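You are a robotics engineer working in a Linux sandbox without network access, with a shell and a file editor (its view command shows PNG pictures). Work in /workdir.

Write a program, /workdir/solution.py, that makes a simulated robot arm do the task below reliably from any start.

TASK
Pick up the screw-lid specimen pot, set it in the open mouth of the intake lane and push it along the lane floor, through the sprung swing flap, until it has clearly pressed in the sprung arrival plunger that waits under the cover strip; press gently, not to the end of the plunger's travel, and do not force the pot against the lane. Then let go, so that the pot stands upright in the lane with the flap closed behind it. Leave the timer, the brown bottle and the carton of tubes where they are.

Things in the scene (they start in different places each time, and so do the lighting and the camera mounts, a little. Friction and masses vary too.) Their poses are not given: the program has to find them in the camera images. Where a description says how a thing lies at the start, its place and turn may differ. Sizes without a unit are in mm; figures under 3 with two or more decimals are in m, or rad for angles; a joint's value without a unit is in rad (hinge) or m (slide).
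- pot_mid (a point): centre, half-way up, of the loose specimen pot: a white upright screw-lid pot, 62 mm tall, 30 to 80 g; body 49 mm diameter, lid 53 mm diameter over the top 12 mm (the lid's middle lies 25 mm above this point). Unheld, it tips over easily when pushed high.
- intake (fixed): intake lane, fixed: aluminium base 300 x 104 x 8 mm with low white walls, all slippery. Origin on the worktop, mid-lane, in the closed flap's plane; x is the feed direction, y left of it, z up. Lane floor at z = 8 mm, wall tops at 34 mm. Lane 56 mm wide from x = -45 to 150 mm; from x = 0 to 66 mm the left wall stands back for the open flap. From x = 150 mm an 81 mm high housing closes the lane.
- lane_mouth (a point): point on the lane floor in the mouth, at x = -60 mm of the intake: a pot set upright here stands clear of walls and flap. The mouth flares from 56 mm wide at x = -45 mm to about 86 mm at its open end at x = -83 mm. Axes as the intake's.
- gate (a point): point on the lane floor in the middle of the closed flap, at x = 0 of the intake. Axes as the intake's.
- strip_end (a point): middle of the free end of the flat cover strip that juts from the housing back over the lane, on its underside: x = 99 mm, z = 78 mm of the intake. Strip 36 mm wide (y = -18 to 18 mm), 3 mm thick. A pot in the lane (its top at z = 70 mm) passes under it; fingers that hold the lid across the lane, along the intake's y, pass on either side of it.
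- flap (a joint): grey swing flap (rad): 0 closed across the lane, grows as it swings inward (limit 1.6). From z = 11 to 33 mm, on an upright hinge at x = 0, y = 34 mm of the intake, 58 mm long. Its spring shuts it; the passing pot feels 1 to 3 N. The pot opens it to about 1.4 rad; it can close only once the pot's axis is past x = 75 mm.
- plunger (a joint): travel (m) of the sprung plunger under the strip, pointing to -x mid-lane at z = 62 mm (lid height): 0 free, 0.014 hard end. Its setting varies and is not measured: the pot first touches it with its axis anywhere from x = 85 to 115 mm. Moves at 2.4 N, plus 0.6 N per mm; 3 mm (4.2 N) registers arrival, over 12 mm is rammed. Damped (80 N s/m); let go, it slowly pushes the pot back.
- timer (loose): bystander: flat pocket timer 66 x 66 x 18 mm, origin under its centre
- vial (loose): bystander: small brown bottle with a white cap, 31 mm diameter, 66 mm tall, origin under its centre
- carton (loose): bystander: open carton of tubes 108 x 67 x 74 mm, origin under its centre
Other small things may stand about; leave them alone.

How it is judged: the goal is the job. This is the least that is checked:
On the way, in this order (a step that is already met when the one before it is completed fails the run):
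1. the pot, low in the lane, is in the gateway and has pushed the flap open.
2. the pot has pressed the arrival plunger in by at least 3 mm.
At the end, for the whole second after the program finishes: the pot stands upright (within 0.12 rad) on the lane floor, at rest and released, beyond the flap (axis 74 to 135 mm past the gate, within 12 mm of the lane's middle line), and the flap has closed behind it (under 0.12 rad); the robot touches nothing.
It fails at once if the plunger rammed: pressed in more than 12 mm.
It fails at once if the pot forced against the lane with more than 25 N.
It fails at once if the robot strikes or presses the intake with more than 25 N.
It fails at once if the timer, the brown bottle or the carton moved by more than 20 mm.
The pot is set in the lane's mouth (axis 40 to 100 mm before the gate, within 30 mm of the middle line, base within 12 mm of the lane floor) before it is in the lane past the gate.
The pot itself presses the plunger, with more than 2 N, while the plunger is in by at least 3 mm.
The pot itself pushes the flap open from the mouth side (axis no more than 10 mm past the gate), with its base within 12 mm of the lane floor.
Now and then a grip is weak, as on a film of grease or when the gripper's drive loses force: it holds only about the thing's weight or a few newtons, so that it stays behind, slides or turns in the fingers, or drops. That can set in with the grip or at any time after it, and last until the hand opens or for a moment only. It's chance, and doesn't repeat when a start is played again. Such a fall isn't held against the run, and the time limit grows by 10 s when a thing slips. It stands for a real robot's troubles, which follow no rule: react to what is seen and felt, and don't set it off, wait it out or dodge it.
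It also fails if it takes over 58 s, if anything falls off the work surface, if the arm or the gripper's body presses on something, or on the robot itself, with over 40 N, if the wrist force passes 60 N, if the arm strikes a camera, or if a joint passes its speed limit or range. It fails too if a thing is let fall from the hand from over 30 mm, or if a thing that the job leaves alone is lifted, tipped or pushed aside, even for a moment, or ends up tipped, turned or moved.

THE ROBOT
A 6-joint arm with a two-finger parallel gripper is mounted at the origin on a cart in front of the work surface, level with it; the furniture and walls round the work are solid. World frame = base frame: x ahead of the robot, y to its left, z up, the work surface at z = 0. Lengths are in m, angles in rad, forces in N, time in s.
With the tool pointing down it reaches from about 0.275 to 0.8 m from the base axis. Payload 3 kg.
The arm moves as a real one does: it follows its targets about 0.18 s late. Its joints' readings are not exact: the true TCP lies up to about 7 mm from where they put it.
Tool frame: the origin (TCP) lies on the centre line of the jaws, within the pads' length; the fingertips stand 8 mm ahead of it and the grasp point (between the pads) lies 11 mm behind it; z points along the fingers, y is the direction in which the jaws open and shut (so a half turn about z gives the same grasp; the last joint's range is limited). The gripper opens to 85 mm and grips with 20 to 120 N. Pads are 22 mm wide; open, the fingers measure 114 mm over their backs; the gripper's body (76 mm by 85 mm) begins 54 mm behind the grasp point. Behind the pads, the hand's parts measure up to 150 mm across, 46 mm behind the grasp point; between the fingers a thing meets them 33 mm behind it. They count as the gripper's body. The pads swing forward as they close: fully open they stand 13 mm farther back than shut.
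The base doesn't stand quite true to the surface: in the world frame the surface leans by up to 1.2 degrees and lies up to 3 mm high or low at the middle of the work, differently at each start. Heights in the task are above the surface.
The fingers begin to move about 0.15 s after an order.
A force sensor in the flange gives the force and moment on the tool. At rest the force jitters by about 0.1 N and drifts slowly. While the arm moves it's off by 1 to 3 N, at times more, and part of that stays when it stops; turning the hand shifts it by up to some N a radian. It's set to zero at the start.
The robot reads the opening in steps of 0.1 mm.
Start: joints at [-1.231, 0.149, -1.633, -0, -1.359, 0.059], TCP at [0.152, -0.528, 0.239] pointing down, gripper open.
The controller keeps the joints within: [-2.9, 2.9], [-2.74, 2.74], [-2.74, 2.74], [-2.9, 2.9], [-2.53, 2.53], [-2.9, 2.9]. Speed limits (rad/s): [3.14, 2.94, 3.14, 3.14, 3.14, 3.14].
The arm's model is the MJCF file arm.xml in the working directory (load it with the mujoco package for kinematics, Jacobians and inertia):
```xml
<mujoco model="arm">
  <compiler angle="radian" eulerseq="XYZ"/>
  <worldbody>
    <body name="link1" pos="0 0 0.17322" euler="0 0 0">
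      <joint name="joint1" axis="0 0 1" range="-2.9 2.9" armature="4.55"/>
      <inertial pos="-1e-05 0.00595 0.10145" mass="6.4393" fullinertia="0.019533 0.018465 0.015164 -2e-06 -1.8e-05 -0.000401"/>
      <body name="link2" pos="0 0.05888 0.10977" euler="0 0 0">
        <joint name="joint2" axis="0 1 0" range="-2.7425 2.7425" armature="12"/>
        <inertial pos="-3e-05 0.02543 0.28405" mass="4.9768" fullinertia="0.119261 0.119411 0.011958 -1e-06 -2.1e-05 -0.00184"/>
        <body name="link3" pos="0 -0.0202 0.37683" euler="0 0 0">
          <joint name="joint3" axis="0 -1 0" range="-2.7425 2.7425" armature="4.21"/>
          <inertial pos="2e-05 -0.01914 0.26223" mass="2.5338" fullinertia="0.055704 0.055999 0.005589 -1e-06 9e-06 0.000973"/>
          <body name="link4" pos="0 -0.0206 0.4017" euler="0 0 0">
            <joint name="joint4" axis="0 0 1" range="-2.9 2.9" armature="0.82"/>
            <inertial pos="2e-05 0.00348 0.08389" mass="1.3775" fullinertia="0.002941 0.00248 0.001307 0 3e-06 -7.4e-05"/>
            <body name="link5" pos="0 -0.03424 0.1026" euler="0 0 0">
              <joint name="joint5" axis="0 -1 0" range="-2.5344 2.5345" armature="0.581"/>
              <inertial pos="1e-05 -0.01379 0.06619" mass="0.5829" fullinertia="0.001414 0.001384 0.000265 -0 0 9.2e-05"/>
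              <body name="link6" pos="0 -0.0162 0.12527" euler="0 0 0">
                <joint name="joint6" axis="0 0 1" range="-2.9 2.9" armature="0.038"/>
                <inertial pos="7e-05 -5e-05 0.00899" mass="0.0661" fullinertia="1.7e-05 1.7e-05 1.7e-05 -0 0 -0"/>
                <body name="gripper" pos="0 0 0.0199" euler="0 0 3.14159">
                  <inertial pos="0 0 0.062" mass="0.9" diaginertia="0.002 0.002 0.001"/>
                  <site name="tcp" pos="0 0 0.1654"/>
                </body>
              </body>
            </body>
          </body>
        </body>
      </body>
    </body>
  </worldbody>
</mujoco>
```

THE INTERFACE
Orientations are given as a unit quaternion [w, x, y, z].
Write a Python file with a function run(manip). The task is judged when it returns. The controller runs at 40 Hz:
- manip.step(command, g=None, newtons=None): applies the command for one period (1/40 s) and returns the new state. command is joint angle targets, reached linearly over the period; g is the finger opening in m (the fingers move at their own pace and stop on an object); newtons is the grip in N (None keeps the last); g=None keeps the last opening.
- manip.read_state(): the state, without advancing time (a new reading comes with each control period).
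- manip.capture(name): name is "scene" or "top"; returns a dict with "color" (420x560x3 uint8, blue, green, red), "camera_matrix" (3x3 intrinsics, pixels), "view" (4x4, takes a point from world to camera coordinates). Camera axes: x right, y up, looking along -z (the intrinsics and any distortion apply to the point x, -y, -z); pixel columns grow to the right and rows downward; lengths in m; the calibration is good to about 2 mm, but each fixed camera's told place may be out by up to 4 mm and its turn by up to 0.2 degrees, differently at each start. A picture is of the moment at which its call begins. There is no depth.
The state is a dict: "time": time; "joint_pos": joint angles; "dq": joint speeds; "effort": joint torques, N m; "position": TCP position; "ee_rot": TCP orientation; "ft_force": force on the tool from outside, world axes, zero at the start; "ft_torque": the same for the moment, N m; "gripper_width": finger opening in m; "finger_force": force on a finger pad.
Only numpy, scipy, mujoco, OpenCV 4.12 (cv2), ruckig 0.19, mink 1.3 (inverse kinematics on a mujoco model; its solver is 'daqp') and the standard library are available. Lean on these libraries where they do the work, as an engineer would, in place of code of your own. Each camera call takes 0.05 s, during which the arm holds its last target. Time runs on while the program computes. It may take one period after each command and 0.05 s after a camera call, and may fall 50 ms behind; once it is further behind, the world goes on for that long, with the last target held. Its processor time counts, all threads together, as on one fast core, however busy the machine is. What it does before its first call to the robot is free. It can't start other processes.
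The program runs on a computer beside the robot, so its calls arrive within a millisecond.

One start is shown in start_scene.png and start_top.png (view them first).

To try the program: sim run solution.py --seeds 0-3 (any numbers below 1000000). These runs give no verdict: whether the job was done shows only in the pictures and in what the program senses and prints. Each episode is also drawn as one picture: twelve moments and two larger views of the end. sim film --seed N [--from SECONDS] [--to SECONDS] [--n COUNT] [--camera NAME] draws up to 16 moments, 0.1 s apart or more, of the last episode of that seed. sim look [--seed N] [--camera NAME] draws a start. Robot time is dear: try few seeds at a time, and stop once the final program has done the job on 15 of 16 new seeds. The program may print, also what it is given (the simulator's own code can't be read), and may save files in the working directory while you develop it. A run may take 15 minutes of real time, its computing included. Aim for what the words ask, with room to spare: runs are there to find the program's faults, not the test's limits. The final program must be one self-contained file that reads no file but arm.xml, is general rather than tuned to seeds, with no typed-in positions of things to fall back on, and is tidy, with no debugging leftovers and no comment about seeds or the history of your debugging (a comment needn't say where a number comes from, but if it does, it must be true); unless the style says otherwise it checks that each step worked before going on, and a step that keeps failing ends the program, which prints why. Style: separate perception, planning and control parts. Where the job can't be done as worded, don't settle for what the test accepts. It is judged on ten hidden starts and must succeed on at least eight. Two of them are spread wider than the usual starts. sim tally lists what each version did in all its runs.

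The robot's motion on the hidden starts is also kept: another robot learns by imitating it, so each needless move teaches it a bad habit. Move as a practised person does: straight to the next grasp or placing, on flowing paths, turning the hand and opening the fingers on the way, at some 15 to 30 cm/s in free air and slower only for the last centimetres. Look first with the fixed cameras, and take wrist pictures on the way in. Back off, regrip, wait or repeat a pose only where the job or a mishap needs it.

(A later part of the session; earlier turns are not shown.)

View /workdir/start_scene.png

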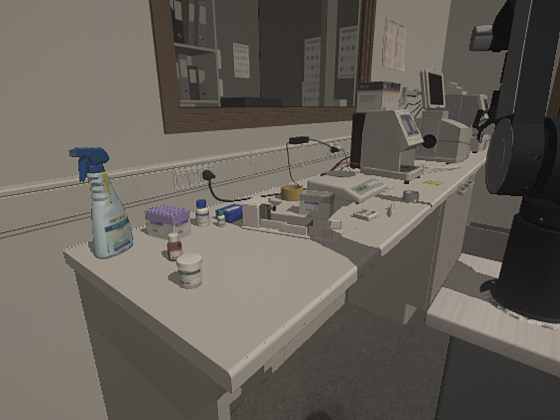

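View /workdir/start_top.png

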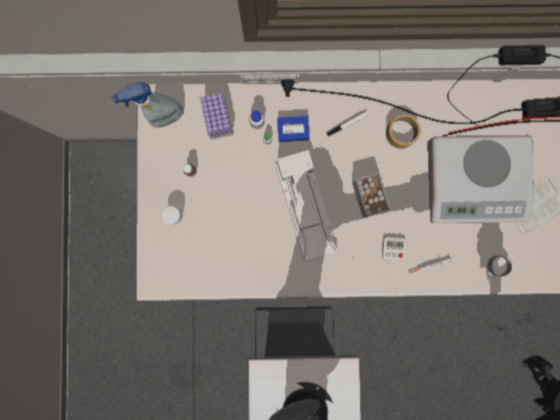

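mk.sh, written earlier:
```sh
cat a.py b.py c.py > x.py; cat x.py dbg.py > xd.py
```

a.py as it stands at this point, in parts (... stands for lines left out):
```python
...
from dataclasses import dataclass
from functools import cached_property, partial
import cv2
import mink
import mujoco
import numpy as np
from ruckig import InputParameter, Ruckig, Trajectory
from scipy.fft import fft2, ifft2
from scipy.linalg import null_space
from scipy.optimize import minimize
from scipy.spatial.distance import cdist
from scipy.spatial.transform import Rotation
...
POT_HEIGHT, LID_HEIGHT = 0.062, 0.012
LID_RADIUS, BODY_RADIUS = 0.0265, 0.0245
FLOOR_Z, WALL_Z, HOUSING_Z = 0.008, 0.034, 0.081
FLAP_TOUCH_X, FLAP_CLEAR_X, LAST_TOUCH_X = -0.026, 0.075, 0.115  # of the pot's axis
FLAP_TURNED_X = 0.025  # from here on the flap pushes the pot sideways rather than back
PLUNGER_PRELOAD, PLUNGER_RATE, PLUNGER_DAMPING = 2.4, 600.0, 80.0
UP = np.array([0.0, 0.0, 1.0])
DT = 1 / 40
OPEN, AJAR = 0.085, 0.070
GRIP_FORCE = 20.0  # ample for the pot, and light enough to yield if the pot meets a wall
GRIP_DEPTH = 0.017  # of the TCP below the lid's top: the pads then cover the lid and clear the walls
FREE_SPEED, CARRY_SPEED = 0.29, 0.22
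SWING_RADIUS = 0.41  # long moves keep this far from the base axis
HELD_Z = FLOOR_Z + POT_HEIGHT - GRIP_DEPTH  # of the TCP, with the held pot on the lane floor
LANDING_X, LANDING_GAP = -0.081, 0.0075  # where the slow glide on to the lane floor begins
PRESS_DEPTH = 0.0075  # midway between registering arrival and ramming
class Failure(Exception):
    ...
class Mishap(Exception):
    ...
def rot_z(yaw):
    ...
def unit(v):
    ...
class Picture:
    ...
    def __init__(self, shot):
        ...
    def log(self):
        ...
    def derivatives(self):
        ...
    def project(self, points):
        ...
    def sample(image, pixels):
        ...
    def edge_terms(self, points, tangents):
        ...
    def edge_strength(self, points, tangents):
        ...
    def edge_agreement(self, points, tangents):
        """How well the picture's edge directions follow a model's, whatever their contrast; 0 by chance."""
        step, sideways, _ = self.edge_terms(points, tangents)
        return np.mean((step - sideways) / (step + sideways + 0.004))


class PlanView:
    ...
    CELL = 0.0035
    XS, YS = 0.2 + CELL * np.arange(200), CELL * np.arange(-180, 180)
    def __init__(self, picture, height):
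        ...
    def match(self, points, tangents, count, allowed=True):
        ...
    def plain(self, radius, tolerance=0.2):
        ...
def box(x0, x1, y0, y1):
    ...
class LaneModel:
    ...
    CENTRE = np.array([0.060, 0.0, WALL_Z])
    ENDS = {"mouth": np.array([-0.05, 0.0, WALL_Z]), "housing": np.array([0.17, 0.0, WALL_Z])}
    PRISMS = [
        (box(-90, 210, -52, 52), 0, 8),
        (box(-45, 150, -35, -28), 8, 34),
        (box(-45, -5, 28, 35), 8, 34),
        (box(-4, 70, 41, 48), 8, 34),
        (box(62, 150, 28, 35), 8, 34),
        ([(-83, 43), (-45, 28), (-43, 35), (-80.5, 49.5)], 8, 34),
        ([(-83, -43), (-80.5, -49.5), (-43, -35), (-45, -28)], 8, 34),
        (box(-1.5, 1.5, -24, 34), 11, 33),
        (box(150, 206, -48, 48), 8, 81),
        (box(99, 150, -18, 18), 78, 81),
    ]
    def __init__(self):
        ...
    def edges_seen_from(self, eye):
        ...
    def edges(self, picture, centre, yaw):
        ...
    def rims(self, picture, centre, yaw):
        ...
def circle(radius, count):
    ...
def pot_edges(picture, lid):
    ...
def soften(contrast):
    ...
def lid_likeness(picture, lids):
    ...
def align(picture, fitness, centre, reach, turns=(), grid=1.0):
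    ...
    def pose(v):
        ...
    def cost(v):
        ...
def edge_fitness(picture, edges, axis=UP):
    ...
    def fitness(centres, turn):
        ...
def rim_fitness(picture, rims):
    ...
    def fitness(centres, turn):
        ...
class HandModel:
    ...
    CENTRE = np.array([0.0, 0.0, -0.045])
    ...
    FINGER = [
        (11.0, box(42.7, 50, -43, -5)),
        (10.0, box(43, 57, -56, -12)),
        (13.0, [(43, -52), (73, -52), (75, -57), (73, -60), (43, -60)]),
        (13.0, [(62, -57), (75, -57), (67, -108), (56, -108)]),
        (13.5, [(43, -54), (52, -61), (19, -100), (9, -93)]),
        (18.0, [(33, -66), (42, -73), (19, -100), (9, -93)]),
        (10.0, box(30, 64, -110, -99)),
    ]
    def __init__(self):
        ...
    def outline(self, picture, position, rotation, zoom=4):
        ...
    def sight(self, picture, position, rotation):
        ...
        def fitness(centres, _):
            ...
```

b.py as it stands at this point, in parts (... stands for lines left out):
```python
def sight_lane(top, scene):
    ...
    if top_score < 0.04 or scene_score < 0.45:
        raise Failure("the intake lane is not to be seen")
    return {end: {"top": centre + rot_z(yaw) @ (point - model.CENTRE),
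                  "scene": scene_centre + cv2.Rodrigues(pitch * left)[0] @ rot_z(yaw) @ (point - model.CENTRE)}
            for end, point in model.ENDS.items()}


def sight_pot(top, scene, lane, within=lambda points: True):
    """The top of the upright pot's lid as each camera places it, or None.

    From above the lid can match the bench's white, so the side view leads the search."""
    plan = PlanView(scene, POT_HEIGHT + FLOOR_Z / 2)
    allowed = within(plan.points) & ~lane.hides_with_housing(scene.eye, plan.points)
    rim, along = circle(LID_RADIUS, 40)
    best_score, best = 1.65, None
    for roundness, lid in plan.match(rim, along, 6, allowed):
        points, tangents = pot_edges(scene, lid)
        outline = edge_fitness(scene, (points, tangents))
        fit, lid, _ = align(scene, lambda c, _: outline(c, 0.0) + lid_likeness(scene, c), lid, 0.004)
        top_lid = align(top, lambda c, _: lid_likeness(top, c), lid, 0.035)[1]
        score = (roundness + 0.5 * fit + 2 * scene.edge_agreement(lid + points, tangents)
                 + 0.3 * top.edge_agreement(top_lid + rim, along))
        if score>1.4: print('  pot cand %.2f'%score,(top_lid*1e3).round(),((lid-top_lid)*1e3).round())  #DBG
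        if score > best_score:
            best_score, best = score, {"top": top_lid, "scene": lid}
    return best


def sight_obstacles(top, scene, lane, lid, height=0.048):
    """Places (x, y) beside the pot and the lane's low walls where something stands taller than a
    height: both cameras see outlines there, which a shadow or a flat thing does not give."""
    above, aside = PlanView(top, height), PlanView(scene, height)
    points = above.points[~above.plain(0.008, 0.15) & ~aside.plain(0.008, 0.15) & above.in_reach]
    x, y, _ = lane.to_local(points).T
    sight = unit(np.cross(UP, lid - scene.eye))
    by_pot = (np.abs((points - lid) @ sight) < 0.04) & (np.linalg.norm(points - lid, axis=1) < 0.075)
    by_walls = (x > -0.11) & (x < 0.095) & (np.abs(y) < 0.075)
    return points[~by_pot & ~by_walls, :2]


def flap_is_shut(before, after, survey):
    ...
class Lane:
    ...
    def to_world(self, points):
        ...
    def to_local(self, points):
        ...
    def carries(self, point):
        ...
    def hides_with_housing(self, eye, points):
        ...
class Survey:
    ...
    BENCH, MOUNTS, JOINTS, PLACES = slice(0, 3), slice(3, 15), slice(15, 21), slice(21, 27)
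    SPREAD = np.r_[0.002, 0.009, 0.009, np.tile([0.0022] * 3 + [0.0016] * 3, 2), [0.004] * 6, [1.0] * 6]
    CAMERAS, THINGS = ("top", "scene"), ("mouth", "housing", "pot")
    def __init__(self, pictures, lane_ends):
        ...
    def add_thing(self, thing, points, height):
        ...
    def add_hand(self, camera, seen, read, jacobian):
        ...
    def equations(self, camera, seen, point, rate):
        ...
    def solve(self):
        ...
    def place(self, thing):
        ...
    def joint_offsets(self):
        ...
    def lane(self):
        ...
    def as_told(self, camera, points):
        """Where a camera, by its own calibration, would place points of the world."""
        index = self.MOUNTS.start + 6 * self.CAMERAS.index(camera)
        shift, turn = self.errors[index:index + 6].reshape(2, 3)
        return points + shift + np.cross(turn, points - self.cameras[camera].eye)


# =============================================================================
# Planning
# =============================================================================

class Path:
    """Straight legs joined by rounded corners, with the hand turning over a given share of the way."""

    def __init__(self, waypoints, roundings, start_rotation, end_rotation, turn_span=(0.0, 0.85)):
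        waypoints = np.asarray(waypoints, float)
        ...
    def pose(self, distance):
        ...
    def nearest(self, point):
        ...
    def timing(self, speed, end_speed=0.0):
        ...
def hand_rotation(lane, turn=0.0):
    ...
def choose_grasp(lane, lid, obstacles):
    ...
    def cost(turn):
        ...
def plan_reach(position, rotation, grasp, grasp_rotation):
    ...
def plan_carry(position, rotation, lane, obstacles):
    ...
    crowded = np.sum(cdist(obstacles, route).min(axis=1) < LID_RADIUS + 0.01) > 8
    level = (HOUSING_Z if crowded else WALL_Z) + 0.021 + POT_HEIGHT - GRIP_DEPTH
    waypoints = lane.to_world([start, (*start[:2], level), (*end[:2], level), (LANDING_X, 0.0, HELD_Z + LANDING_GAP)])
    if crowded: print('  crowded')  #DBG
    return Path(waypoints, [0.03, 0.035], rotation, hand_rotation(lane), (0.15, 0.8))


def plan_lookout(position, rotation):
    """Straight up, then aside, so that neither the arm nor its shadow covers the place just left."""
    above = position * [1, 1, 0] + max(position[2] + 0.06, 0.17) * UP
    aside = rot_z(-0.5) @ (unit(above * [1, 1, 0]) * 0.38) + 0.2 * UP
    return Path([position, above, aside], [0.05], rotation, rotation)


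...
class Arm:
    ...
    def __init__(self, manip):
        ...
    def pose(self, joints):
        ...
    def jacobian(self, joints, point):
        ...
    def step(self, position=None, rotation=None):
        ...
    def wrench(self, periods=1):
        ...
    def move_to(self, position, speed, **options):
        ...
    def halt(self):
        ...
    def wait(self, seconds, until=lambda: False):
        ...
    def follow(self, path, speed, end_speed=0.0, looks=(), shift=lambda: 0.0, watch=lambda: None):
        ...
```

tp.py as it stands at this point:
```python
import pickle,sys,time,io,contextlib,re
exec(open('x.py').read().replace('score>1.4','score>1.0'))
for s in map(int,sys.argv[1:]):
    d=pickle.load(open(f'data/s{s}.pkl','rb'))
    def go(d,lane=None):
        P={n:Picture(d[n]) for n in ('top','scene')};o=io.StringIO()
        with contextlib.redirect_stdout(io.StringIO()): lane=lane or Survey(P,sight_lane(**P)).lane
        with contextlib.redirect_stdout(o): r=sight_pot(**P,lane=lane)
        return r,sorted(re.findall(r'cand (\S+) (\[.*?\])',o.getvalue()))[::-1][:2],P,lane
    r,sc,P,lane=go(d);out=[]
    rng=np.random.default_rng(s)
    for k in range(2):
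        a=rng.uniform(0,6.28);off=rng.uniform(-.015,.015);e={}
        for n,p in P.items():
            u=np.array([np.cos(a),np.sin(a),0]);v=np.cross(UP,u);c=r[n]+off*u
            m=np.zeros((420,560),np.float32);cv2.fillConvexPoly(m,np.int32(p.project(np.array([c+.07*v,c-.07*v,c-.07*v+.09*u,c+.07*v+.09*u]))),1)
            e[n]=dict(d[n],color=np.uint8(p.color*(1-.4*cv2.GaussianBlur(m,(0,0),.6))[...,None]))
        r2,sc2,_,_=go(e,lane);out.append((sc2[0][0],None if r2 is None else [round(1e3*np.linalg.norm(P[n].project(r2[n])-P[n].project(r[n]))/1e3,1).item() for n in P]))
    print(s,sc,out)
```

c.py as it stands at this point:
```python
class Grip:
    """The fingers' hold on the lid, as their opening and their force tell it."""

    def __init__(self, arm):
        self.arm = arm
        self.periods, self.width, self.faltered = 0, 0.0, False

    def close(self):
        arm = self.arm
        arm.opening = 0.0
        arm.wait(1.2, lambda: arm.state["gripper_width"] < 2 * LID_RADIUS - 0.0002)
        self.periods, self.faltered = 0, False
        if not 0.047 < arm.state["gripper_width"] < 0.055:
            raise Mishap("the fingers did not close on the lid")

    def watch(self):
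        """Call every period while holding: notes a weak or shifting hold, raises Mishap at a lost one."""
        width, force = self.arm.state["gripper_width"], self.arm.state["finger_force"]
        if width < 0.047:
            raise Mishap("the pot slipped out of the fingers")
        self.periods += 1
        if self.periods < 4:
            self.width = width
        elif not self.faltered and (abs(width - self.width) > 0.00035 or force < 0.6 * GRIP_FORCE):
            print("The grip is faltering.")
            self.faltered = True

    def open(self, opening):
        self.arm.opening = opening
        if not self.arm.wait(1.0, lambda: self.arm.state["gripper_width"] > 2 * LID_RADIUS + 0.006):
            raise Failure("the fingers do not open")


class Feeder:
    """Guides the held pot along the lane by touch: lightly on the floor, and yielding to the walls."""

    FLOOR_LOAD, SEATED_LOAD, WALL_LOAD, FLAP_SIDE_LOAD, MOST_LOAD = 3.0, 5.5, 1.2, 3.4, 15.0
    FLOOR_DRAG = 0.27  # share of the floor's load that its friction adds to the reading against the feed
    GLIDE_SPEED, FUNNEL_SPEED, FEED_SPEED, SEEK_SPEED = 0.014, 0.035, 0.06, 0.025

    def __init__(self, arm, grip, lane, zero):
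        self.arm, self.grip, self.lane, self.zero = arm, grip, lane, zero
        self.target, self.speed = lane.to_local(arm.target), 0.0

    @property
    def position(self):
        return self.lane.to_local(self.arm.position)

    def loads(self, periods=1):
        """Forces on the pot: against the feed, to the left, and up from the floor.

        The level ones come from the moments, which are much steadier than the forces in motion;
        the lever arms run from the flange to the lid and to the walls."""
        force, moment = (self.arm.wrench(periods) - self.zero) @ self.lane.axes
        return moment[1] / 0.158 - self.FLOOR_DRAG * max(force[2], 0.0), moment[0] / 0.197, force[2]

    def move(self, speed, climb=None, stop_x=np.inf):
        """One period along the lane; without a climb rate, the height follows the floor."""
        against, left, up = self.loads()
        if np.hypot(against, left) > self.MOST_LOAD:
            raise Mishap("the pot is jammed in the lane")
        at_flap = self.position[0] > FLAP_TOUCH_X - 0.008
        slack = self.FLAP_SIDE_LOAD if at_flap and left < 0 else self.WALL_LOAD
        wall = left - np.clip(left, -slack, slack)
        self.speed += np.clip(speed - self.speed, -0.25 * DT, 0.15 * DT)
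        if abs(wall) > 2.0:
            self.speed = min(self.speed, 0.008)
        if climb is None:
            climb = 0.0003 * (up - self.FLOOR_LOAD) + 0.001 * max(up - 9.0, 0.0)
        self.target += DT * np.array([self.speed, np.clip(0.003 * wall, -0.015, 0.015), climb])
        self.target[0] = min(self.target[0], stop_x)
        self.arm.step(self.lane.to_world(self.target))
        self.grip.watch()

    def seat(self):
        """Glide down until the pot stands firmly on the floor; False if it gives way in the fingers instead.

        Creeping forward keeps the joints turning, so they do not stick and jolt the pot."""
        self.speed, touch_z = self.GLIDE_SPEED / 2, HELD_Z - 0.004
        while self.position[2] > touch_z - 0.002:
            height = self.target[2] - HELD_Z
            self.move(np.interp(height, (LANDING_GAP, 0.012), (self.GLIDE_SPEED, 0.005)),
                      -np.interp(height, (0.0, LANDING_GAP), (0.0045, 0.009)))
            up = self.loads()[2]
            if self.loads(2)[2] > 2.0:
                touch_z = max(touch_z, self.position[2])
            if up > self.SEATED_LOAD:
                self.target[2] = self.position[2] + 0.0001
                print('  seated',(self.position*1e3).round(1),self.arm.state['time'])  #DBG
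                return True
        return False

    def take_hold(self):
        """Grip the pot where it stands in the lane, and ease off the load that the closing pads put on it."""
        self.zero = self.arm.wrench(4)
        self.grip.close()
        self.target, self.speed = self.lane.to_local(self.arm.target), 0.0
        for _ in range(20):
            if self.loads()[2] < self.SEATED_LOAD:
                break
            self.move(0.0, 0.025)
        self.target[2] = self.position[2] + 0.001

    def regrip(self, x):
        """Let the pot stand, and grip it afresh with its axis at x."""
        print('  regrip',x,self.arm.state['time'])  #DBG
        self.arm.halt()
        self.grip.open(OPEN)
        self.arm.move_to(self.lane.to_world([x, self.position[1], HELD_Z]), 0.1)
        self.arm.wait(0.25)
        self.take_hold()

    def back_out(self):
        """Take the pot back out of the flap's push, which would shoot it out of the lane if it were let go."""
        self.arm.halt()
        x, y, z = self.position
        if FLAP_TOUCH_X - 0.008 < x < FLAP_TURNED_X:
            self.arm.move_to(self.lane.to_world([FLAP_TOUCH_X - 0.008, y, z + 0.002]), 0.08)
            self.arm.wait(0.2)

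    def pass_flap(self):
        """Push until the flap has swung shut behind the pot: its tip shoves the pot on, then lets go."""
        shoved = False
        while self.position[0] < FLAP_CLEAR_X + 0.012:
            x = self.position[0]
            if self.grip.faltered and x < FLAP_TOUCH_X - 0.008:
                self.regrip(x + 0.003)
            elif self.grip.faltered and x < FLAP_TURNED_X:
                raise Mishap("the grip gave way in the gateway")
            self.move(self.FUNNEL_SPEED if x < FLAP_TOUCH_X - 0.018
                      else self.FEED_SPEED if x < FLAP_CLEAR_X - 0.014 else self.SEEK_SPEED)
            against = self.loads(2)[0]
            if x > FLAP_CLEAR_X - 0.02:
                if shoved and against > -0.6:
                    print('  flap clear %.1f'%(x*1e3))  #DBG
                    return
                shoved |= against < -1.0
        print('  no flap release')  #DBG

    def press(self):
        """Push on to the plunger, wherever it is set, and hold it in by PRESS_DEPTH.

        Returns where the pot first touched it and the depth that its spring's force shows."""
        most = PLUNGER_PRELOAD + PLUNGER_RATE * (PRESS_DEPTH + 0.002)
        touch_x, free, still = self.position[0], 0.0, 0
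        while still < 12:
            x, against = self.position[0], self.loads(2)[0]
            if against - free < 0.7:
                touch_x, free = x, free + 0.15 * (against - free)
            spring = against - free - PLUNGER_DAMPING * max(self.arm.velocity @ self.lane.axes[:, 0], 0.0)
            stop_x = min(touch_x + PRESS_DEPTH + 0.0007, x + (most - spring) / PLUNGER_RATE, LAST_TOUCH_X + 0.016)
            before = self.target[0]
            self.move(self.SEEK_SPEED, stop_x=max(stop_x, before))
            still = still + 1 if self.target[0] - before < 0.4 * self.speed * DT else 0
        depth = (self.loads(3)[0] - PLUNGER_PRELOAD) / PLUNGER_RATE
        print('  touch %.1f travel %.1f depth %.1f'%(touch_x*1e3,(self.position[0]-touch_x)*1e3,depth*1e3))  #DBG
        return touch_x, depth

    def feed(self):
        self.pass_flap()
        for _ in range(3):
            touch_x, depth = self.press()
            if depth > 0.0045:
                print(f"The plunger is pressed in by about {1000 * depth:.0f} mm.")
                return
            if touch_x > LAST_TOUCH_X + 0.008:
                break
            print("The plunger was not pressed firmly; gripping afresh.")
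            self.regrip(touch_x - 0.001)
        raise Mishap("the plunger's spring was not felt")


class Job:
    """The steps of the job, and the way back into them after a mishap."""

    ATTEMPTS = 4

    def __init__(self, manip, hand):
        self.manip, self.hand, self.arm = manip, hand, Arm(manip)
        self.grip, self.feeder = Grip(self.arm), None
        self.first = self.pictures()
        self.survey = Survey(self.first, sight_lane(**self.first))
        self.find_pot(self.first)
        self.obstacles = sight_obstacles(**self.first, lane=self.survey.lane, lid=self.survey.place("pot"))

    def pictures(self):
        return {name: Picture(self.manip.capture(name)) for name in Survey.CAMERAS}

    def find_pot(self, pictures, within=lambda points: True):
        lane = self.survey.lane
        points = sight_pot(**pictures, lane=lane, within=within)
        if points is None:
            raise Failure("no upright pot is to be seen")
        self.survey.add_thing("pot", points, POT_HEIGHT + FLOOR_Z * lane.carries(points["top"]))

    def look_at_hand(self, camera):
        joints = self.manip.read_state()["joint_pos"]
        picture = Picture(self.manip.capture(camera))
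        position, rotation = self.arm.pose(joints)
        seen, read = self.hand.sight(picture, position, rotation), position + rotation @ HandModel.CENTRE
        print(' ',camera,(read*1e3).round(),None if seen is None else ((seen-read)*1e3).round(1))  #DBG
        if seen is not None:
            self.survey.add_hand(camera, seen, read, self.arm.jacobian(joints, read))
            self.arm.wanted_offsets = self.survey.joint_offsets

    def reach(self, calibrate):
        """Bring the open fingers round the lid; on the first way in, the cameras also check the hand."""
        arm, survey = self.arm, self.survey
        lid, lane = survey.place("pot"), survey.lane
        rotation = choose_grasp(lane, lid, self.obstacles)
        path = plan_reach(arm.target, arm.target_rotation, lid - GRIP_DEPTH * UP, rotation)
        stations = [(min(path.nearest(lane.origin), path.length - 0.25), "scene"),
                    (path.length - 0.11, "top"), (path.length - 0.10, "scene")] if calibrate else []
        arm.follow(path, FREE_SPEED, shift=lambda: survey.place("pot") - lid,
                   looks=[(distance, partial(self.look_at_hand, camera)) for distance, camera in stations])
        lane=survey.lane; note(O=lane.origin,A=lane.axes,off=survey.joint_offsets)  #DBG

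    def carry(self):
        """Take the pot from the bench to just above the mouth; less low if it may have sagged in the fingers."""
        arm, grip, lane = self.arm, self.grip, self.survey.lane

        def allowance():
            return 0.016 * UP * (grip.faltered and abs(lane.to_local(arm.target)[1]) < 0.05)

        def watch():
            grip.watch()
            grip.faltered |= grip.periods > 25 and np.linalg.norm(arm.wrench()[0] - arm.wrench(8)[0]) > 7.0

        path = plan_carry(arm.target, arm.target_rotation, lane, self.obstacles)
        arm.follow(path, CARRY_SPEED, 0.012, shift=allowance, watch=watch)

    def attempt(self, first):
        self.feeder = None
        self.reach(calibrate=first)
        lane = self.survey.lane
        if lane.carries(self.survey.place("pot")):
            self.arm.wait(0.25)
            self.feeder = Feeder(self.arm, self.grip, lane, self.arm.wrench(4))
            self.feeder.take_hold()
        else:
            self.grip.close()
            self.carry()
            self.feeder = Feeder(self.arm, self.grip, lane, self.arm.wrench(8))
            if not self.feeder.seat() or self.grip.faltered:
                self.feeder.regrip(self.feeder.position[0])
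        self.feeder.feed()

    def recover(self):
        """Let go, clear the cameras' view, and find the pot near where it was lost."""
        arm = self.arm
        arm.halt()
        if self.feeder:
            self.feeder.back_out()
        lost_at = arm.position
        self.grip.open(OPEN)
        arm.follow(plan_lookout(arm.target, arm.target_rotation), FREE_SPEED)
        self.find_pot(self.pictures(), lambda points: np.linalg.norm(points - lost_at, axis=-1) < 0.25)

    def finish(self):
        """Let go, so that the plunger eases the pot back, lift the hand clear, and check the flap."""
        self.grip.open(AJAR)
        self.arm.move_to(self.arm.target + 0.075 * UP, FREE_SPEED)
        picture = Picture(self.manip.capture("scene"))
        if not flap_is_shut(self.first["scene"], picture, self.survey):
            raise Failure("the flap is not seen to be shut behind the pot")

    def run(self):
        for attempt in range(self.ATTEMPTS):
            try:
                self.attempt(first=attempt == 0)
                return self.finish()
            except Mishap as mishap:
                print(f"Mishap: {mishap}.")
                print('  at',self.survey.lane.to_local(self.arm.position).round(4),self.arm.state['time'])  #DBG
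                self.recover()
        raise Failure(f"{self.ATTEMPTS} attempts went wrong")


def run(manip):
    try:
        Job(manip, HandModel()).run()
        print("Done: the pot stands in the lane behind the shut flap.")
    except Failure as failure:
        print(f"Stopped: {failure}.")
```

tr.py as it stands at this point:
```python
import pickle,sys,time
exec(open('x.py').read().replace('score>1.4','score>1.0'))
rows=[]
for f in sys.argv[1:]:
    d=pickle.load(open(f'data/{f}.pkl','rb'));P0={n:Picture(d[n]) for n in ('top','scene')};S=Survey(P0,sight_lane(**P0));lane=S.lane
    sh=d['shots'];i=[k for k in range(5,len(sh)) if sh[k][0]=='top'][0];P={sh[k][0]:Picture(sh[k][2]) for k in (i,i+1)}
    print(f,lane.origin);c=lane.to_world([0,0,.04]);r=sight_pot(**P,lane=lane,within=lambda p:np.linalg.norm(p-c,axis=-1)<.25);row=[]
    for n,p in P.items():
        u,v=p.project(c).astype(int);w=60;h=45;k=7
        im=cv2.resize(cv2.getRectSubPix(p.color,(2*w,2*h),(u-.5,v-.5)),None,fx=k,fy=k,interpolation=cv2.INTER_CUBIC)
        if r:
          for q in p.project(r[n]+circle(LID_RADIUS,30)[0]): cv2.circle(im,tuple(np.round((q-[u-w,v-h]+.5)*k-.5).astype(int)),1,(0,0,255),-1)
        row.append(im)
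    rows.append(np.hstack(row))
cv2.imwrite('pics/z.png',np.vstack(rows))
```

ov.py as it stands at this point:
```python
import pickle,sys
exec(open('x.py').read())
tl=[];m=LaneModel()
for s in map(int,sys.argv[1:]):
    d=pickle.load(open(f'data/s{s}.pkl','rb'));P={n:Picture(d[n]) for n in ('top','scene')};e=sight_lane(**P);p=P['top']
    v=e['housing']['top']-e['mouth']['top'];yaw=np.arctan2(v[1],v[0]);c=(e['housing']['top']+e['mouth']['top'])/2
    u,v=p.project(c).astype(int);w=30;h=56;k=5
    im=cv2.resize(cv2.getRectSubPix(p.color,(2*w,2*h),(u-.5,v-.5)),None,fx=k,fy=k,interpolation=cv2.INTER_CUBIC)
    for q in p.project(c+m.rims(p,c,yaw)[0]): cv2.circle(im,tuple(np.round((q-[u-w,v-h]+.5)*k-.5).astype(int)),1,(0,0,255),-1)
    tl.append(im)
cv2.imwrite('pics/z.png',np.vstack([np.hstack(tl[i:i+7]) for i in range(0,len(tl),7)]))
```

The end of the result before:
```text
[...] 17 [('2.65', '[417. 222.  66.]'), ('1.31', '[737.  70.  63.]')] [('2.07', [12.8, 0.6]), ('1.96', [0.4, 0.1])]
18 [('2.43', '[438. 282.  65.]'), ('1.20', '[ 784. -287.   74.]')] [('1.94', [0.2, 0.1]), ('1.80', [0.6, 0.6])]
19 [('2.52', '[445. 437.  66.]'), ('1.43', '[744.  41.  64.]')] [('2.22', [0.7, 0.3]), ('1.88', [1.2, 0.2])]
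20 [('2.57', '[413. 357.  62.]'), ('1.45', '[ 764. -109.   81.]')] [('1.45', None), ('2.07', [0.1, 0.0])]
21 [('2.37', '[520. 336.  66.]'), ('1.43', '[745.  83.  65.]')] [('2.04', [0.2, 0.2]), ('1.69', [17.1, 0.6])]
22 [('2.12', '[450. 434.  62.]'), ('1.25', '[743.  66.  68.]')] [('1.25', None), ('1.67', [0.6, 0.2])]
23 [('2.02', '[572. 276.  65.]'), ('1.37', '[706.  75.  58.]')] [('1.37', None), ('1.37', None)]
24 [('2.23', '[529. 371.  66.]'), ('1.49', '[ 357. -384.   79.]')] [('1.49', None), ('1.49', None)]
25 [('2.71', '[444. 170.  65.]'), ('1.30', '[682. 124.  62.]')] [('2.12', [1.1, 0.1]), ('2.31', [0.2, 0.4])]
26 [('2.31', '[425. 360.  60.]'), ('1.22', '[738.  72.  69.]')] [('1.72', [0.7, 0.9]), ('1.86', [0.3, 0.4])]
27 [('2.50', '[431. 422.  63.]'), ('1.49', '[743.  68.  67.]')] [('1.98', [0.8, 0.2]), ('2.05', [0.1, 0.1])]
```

```bash
cd /workdir; python - <<'E'
a=open('a.py').read()
a=a.replace("return np.mean((step - sideways) / (step + sideways + 0.004))","return np.mean((step - sideways) / (step + sideways + 0.004), axis=-1)")
open('a.py','w').write(a)
b=open('b.py').read()
i=b.index("def sight_pot"); j=b.index("def sight_obstacles")
b=b[:i]+'''def sight_lid_from_above(top, scene, lid):
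    """The lid in the top picture, close to the side camera's line of sight to it."""
    rim, along = circle(LID_RADIUS, 40)
    sight = unit((lid - scene.eye) * [1, 1, 0])
    doubt = np.array([sight / 0.025, np.cross(UP, sight) / 0.009]).T

    def fitness(centres, _):
        offset = np.sum(((centres[:, 0] - lid) @ doubt) ** 2, axis=-1)
        return lid_likeness(top, centres) + 0.35 * top.edge_agreement(centres + rim, along) - 0.04 * offset

    return align(top, fitness, lid, 0.03)[1]


def sight_pot(top, scene, lane, within=lambda points: True):
    """The top of the upright pot's lid as each camera places it, or None.

    From above the lid can match the bench's white, so the side view leads the search."""
    plan = PlanView(scene, POT_HEIGHT + FLOOR_Z / 2)
    allowed = plan.plain(0.012) & within(plan.points) & ~lane.hides_with_housing(scene.eye, plan.points)
    rim, along = circle(LID_RADIUS, 40)
    best_score, best = 1.65, None
    for roundness, lid in plan.match(rim, along, 5, allowed):
        points, tangents = pot_edges(scene, lid)
        outline = edge_fitness(scene, (points, tangents))
        fit, lid, _ = align(scene, lambda c, _: outline(c, 0.0) + lid_likeness(scene, c), lid, 0.004)
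        score = roundness + 0.5 * fit + 2 * scene.edge_agreement(lid + points, tangents)
        if score + 0.3 > best_score:
            top_lid = sight_lid_from_above(top, scene, lid)
            score += 0.3 * top.edge_agreement(top_lid + rim, along)
            if score>1.4: print('  pot cand %.2f'%score,(top_lid*1e3).round(),((lid-top_lid)*1e3).round())  #DBG
            if score > best_score:
                best_score, best = score, {"top": top_lid, "scene": lid}
    return best


'''+b[j:]
open('b.py','w').write(b)
s=open('tp.py').read().replace("uniform(-.015,.015)","uniform(-.025,.025)").replace("sc2[0][0]","sc2[0][0] if sc2 else 0").replace("range(2)","range(4)")
open('tp.py','w').write(s)
E
sh mk.sh; python tr.py r8 r9 r10; python tp.py $(seq 0 27)
```

```text
  lane 0.62 0.17 0.66 yaw 9.81 pitch 2.2 [548.  143.9  33.9]
r8 [4.89422642e-01 1.33875335e-01 1.22642937e-04]
  pot cand 1.68 [417. 124.  65.] [ 13. -17.  -1.]
  lane 0.44 0.12 0.69 yaw 9.47 pitch 5.4 [587.2  77.7  33.6]
r9 [ 0.52290879  0.0654353  -0.00147768]
  pot cand 2.21 [585.  74.  67.] [-4. -5. -0.]
  lane 0.72 0.23 0.63 yaw -11.99 pitch 14.2 [552.3  14.6  33.9]
r10 [ 4.93529667e-01  2.68510827e-02 -4.35479427e-04]
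0 [('2.32', '[558. 379.  68.]')] [('1.80', [0.1, 0.1]), ('1.91', [0.2, 0.1]), ('2.35', [0.2, 0.1]), (0, None)]
1 [('2.41', '[464. 246.  65.]')] [('2.24', [0.5, 0.8]), ('2.26', [0.1, 0.2]), (0, None), (0, None)]
2 [('1.98', '[482. 373.  65.]')] [(0, None), (0, None), ('1.50', None), ('1.76', [0.3, 0.3])]
3 [('2.51', '[421. 358.  62.]')] [('1.95', [0.9, 0.8]), ('2.14', [0.1, 0.2]), (0, None), ('1.85', [0.3, 0.2])]
4 [('2.29', '[484. 404.  66.]')] [('1.94', [0.2, 0.7]), ('2.19', [0.6, 0.3]), (0, None), ('1.85', [17.7, 0.1])]
5 [('2.77', '[426. 276.  66.]')] [('2.58', [4.1, 0.1]), ('2.45', [1.3, 0.1]), ('1.56', None), ('2.55', [0.2, 0.1])]
6 [('2.32', '[542. 221.  66.]')] [(0, None), (0, None), ('1.90', [0.3, 0.1]), (0, None)]
7 [('2.43', '[445. 438.  66.]')] [('2.16', [0.2, 0.1]), ('1.97', [0.9, 0.1]), ('2.15', [0.1, 0.2]), ('2.22', [0.1, 0.2])]
8 [('2.55', '[490. 266.  66.]')] [('2.54', [0.2, 0.2]), ('2.36', [0.3, 0.2]), ('1.41', None), ('1.96', [0.7, 0.0])]
9 [('2.57', '[555. 357.  64.]')] [('2.15', [1.2, 0.7]), ('1.96', [0.3, 0.6]), ('2.50', [0.3, 0.3]), ('2.44', [0.7, 0.1])]
10 [('2.48', '[434. 217.  67.]')] [('1.70', [0.1, 0.7]), ('1.85', [0.2, 0.0]), ('2.05', [0.0, 0.1]), ('2.17', [0.0, 0.2])]
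11 [('2.14', '[368. 415.  61.]')] [('1.43', None), ('1.73', [0.1, 1.0]), ('2.02', [0.2, 1.0]), ('1.80', [0.1, 1.0])]
12 [('2.46', '[495. 370.  64.]')] [('2.18', [0.2, 0.3]), ('1.83', [1.4, 0.2]), (0, None), ('1.98', [0.1, 0.2])]
13 [('2.62', '[485. 359.  66.]')] [('2.37', [0.1, 0.4]), ('2.13', [0.0, 1.0]), ('2.62', [0.1, 0.2]), ('2.39', [0.2, 0.1])]
14 [('2.49', '[374. 228.  63.]')] [(0, None), ('2.19', [0.0, 0.7]), (0, None), ('1.98', [0.2, 0.2])]
15 [('2.35', '[553. 237.  66.]')] [('2.03', [20.9, 0.3]), ('2.13', [0.1, 0.1]), ('2.15', [0.5, 0.2]), (0, None)]
16 [('2.31', '[460. 320.  63.]')] [(0, None), (0, None), ('2.16', [0.4, 0.1]), ('2.08', [0.4, 0.3])]
17 [('2.66', '[417. 222.  66.]')] [('2.12', [0.2, 0.1]), (0, None), ('1.94', [0.3, 0.7]), (0, None)]
18 [('2.43', '[438. 283.  65.]')] [('2.03', [0.3, 0.1]), ('2.09', [0.1, 0.1]), ('1.97', [0.1, 0.4]), (0, None)]
19 [('2.52', '[445. 436.  66.]')] [('2.55', [0.2, 0.3]), ('2.10', [0.0, 0.1]), ('2.20', [0.3, 0.2]), ('1.93', [0.0, 0.0])]
20 [('2.57', '[413. 356.  62.]')] [(0, None), (0, None), ('1.94', [0.1, 0.4]), ('2.68', [0.1, 0.2])]
21 [('2.37', '[520. 336.  66.]')] [('2.02', [0.1, 0.1]), ('2.15', [0.3, 0.2]), ('2.25', [0.2, 0.4]), ('1.75', [0.2, 0.1])]
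22 [('2.13', '[449. 434.  63.]')] [('1.57', None), ('1.65', [1.1, 0.1]), ('2.01', [0.4, 0.3]), ('1.86', [3.3, 0.1])]
23 [('2.02', '[572. 276.  65.]')] [(0, None), (0, None), (0, None), (0, None)]
24 [('2.24', '[528. 372.  66.]')] [('1.50', None), ('1.50', None), ('1.50', None), ('1.86', [1.1, 0.3])]
25 [('2.71', '[444. 170.  65.]')] [('2.29', [0.4, 0.1]), ('2.16', [0.3, 0.8]), ('2.07', [1.2, 0.8]), ('2.49', [0.1, 0.1])]
26 [('2.31', '[425. 360.  61.]')] [('1.72', [0.3, 0.4]), ('1.93', [0.2, 0.4]), ('1.82', [0.1, 0.4]), ('1.88', [0.3, 0.4])]
27 [('2.50', '[431. 422.  63.]')] [('1.96', [1.4, 0.2]), ('1.96', [0.3, 0.2]), ('2.10', [4.9, 0.3]), ('1.95', [1.4, 0.2])]
```

```bash
cd /workdir; python - <<'E'
b=open('b.py').read()
b=b.replace("- 0.04 * offset","- 0.04 * offset - 0.02 * offset ** 2")
b=b.replace("        return lid_likeness(top, centres) + 0.35 * top.edge_agreement(centres + rim, along) - 0.04 * offset - 0.02 * offset ** 2","        return (lid_likeness(top, centres) + 0.35 * top.edge_agreement(centres + rim, along)\n                - 0.04 * offset - 0.02 * offset ** 2)")
b=b.replace('''def sight_pot(top, scene, lane, within=lambda points: True):
    """The top of the upright pot's lid as each camera places it, or None.
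''','''def sight_pot(top, scene, lane, near=None):
    """The top of the upright pot's lid as each camera places it, or None. Near a given
    point, where there is less to mistake for it, a poorer likeness will do.
''').replace("plan.plain(0.012) & within(plan.points) & ~lane.hides_with_housing(scene.eye, plan.points)\n","plan.plain(0.012) & ~lane.hides_with_housing(scene.eye, plan.points)\n    if near is not None:\n        allowed &= np.linalg.norm(plan.points - near, axis=-1) < 0.16\n").replace("best_score, best = 1.65, None","best_score, best = 1.65 if near is None else 1.5, None")
i=b.index("def plan_lookout"); j=b.index("# =============================================================================\n# Control")
b=b[:i]+'''def plan_lookout(position, rotation, swing):
    """Up if low, then round the base by an angle, to take the arm and its shadow out of the cameras' way."""
    above = np.r_[position[:2], max(position[2], 0.17)]
    aside = rot_z(swing) @ (unit(above * [1, 1, 0]) * SWING_RADIUS) + 0.22 * UP
    return Path([position, above, aside], [0.05], rotation, rot_z(swing) @ rotation, (0.25, 1.0))


'''+b[j:]
open('b.py','w').write(b)
c=open('c.py').read()
i=c.index("    def find_pot("); j=c.index("    def look_at_hand")
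c=c[:i]+'''    def find_pot(self, pictures, swing, near=None):
        """If the pot does not show, the arm's shadow may lie across its lid: swing the arm and look again."""
        arm, lane = self.arm, self.survey.lane
        for look in range(3):
            if look:
                arm.follow(plan_lookout(arm.target, arm.target_rotation, swing), FREE_SPEED)
                pictures = self.pictures()
            points = sight_pot(**pictures, lane=lane, near=near)
            if points is not None:
                return self.survey.add_thing("pot", points, POT_HEIGHT + FLOOR_Z * lane.carries(points["top"]))
        raise Failure("no upright pot is to be seen")

'''+c[j:]
c=c.replace("self.find_pot(self.first)","self.find_pot(self.first, swing=0.35)")
c=c.replace('''plan_lookout(arm.target, arm.target_rotation), FREE_SPEED)
        self.find_pot(self.pictures(), lambda points: np.linalg.norm(points - lost_at, axis=-1) < 0.25)''','''plan_lookout(arm.target, arm.target_rotation, -0.6), FREE_SPEED)
        self.find_pot(self.pictures(), swing=-0.35, near=lost_at)''')
i=c.index("    def pass_flap("); j=c.index("    def press(")
c=c[:i]+'''    def pass_flap(self):
        """Push through the funnel and on until the flap no longer resists."""
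        while self.position[0] < FLAP_CLEAR_X - 0.012:
            x = self.position[0]
            if self.grip.faltered and x < FLAP_TOUCH_X - 0.012:
                self.regrip(x + 0.003)
            elif self.grip.faltered and x < FLAP_TURNED_X:
                raise Mishap("the grip gave way in the gateway")
            self.move(self.FUNNEL_SPEED if x < FLAP_TOUCH_X - 0.018 else self.FEED_SPEED)

'''+c[j:]
c=c.replace('''            if against - free < 0.7:
                touch_x, free = x, free + 0.15 * (against - free)
''','''            if against - free < 0.7 or x < FLAP_CLEAR_X - 0.003:
                touch_x, free = x, free + 0.15 * (np.clip(against, 0.0, 1.0) - free)
''')
c=c.replace('''            print("The plunger was not pressed firmly; gripping afresh.")
            self.regrip(touch_x - 0.001)
''','''            if self.loads(3)[0] > 0.5:
                print("The pot slid in the fingers against the plunger.")
                self.regrip(touch_x - 0.001)
''')
open('c.py','w').write(c)
s=open('tr.py').read().replace("within=lambda p:np.linalg.norm(p-c,axis=-1)<.25","near=c");open('tr.py','w').write(s)
E
sh mk.sh; cat > tf.py <<'E'
import pickle,sys,io,contextlib
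exec(open('x.py').read())
tl=[]
for s in map(int,sys.argv[1:]):
    d=pickle.load(open(f'data/s{s}.pkl','rb'));P0={n:Picture(d[n]) for n in ('top','scene')}
    with contextlib.redirect_stdout(io.StringIO()): S=Survey(P0,sight_lane(**P0))
    lane=S.lane;n=[k for i,k in d['notes'] if 'O' in k][0]
    nm,st,c=[x for x in d['shots'] if x[0]=='scene'][-1];x=((st['position']-n['O'])@n['A'])[0]
    o=[]
    for p in (P0['scene'],Picture(c)):
        xs=np.arange(.075,.125,.001);lids=S.as_told('scene',lane.to_world(np.c_[xs,0*xs,0*xs+.07]));pt,tg=pot_edges(p,lids[20]);k=pt[:,2]>-.022
        a=np.max([p.edge_agreement(lids[:,None]+pt[k]+dz*UP,tg[k]) for dz in (-.002,-.001,0,.001,.002)],0);o.append((a.max().round(2).item(),round(xs[a.argmax()]*1e3)))
    print(s,round(x*1e3),o)
    u,v=p.project(lids[20]).astype(int);w=40;h=30;k=6;v+=6
    tl.append(cv2.resize(cv2.getRectSubPix(p.color,(2*w,2*h),(u-.5,v-.5)),None,fx=k,fy=k,interpolation=cv2.INTER_CUBIC))
tl+=[tl[0]*0]*(-len(tl)%4)
cv2.imwrite('pics/z.png',np.vstack([np.hstack(tl[i:i+4]) for i in range(0,len(tl),4)]))
E
python tf.py 0 1 2 3 4 5 6 7 8 9 12 17
```

View /workdir/pics/z.png

```text
0 91 [(0.1599999964237213, 88), (0.3400000035762787, 83)]
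1 112 [(0.25, 99), (0.3100000023841858, 104)]
2 100 [(0.10999999940395355, 124), (0.3700000047683716, 99)]
3 90 [(0.25, 94), (0.25, 84)]
4 115 [(0.18000000715255737, 80), (0.23000000417232513, 115)]
5 104 [(0.10999999940395355, 96), (0.27000001072883606, 97)]
6 113 [(0.1899999976158142, 82), (0.23000000417232513, 119)]
7 99 [(0.07000000029802322, 105), (0.25, 91)]
8 118 [(0.25999999046325684, 87), (0.17000000178813934, 123)]
9 93 [(0.17000000178813934, 87), (0.3499999940395355, 95)]
12 112 [(0.11999999731779099, 101), (0.3100000023841858, 97)]
17 106 [(0.25999999046325684, 91), (0.38999998569488525, 91)]
```

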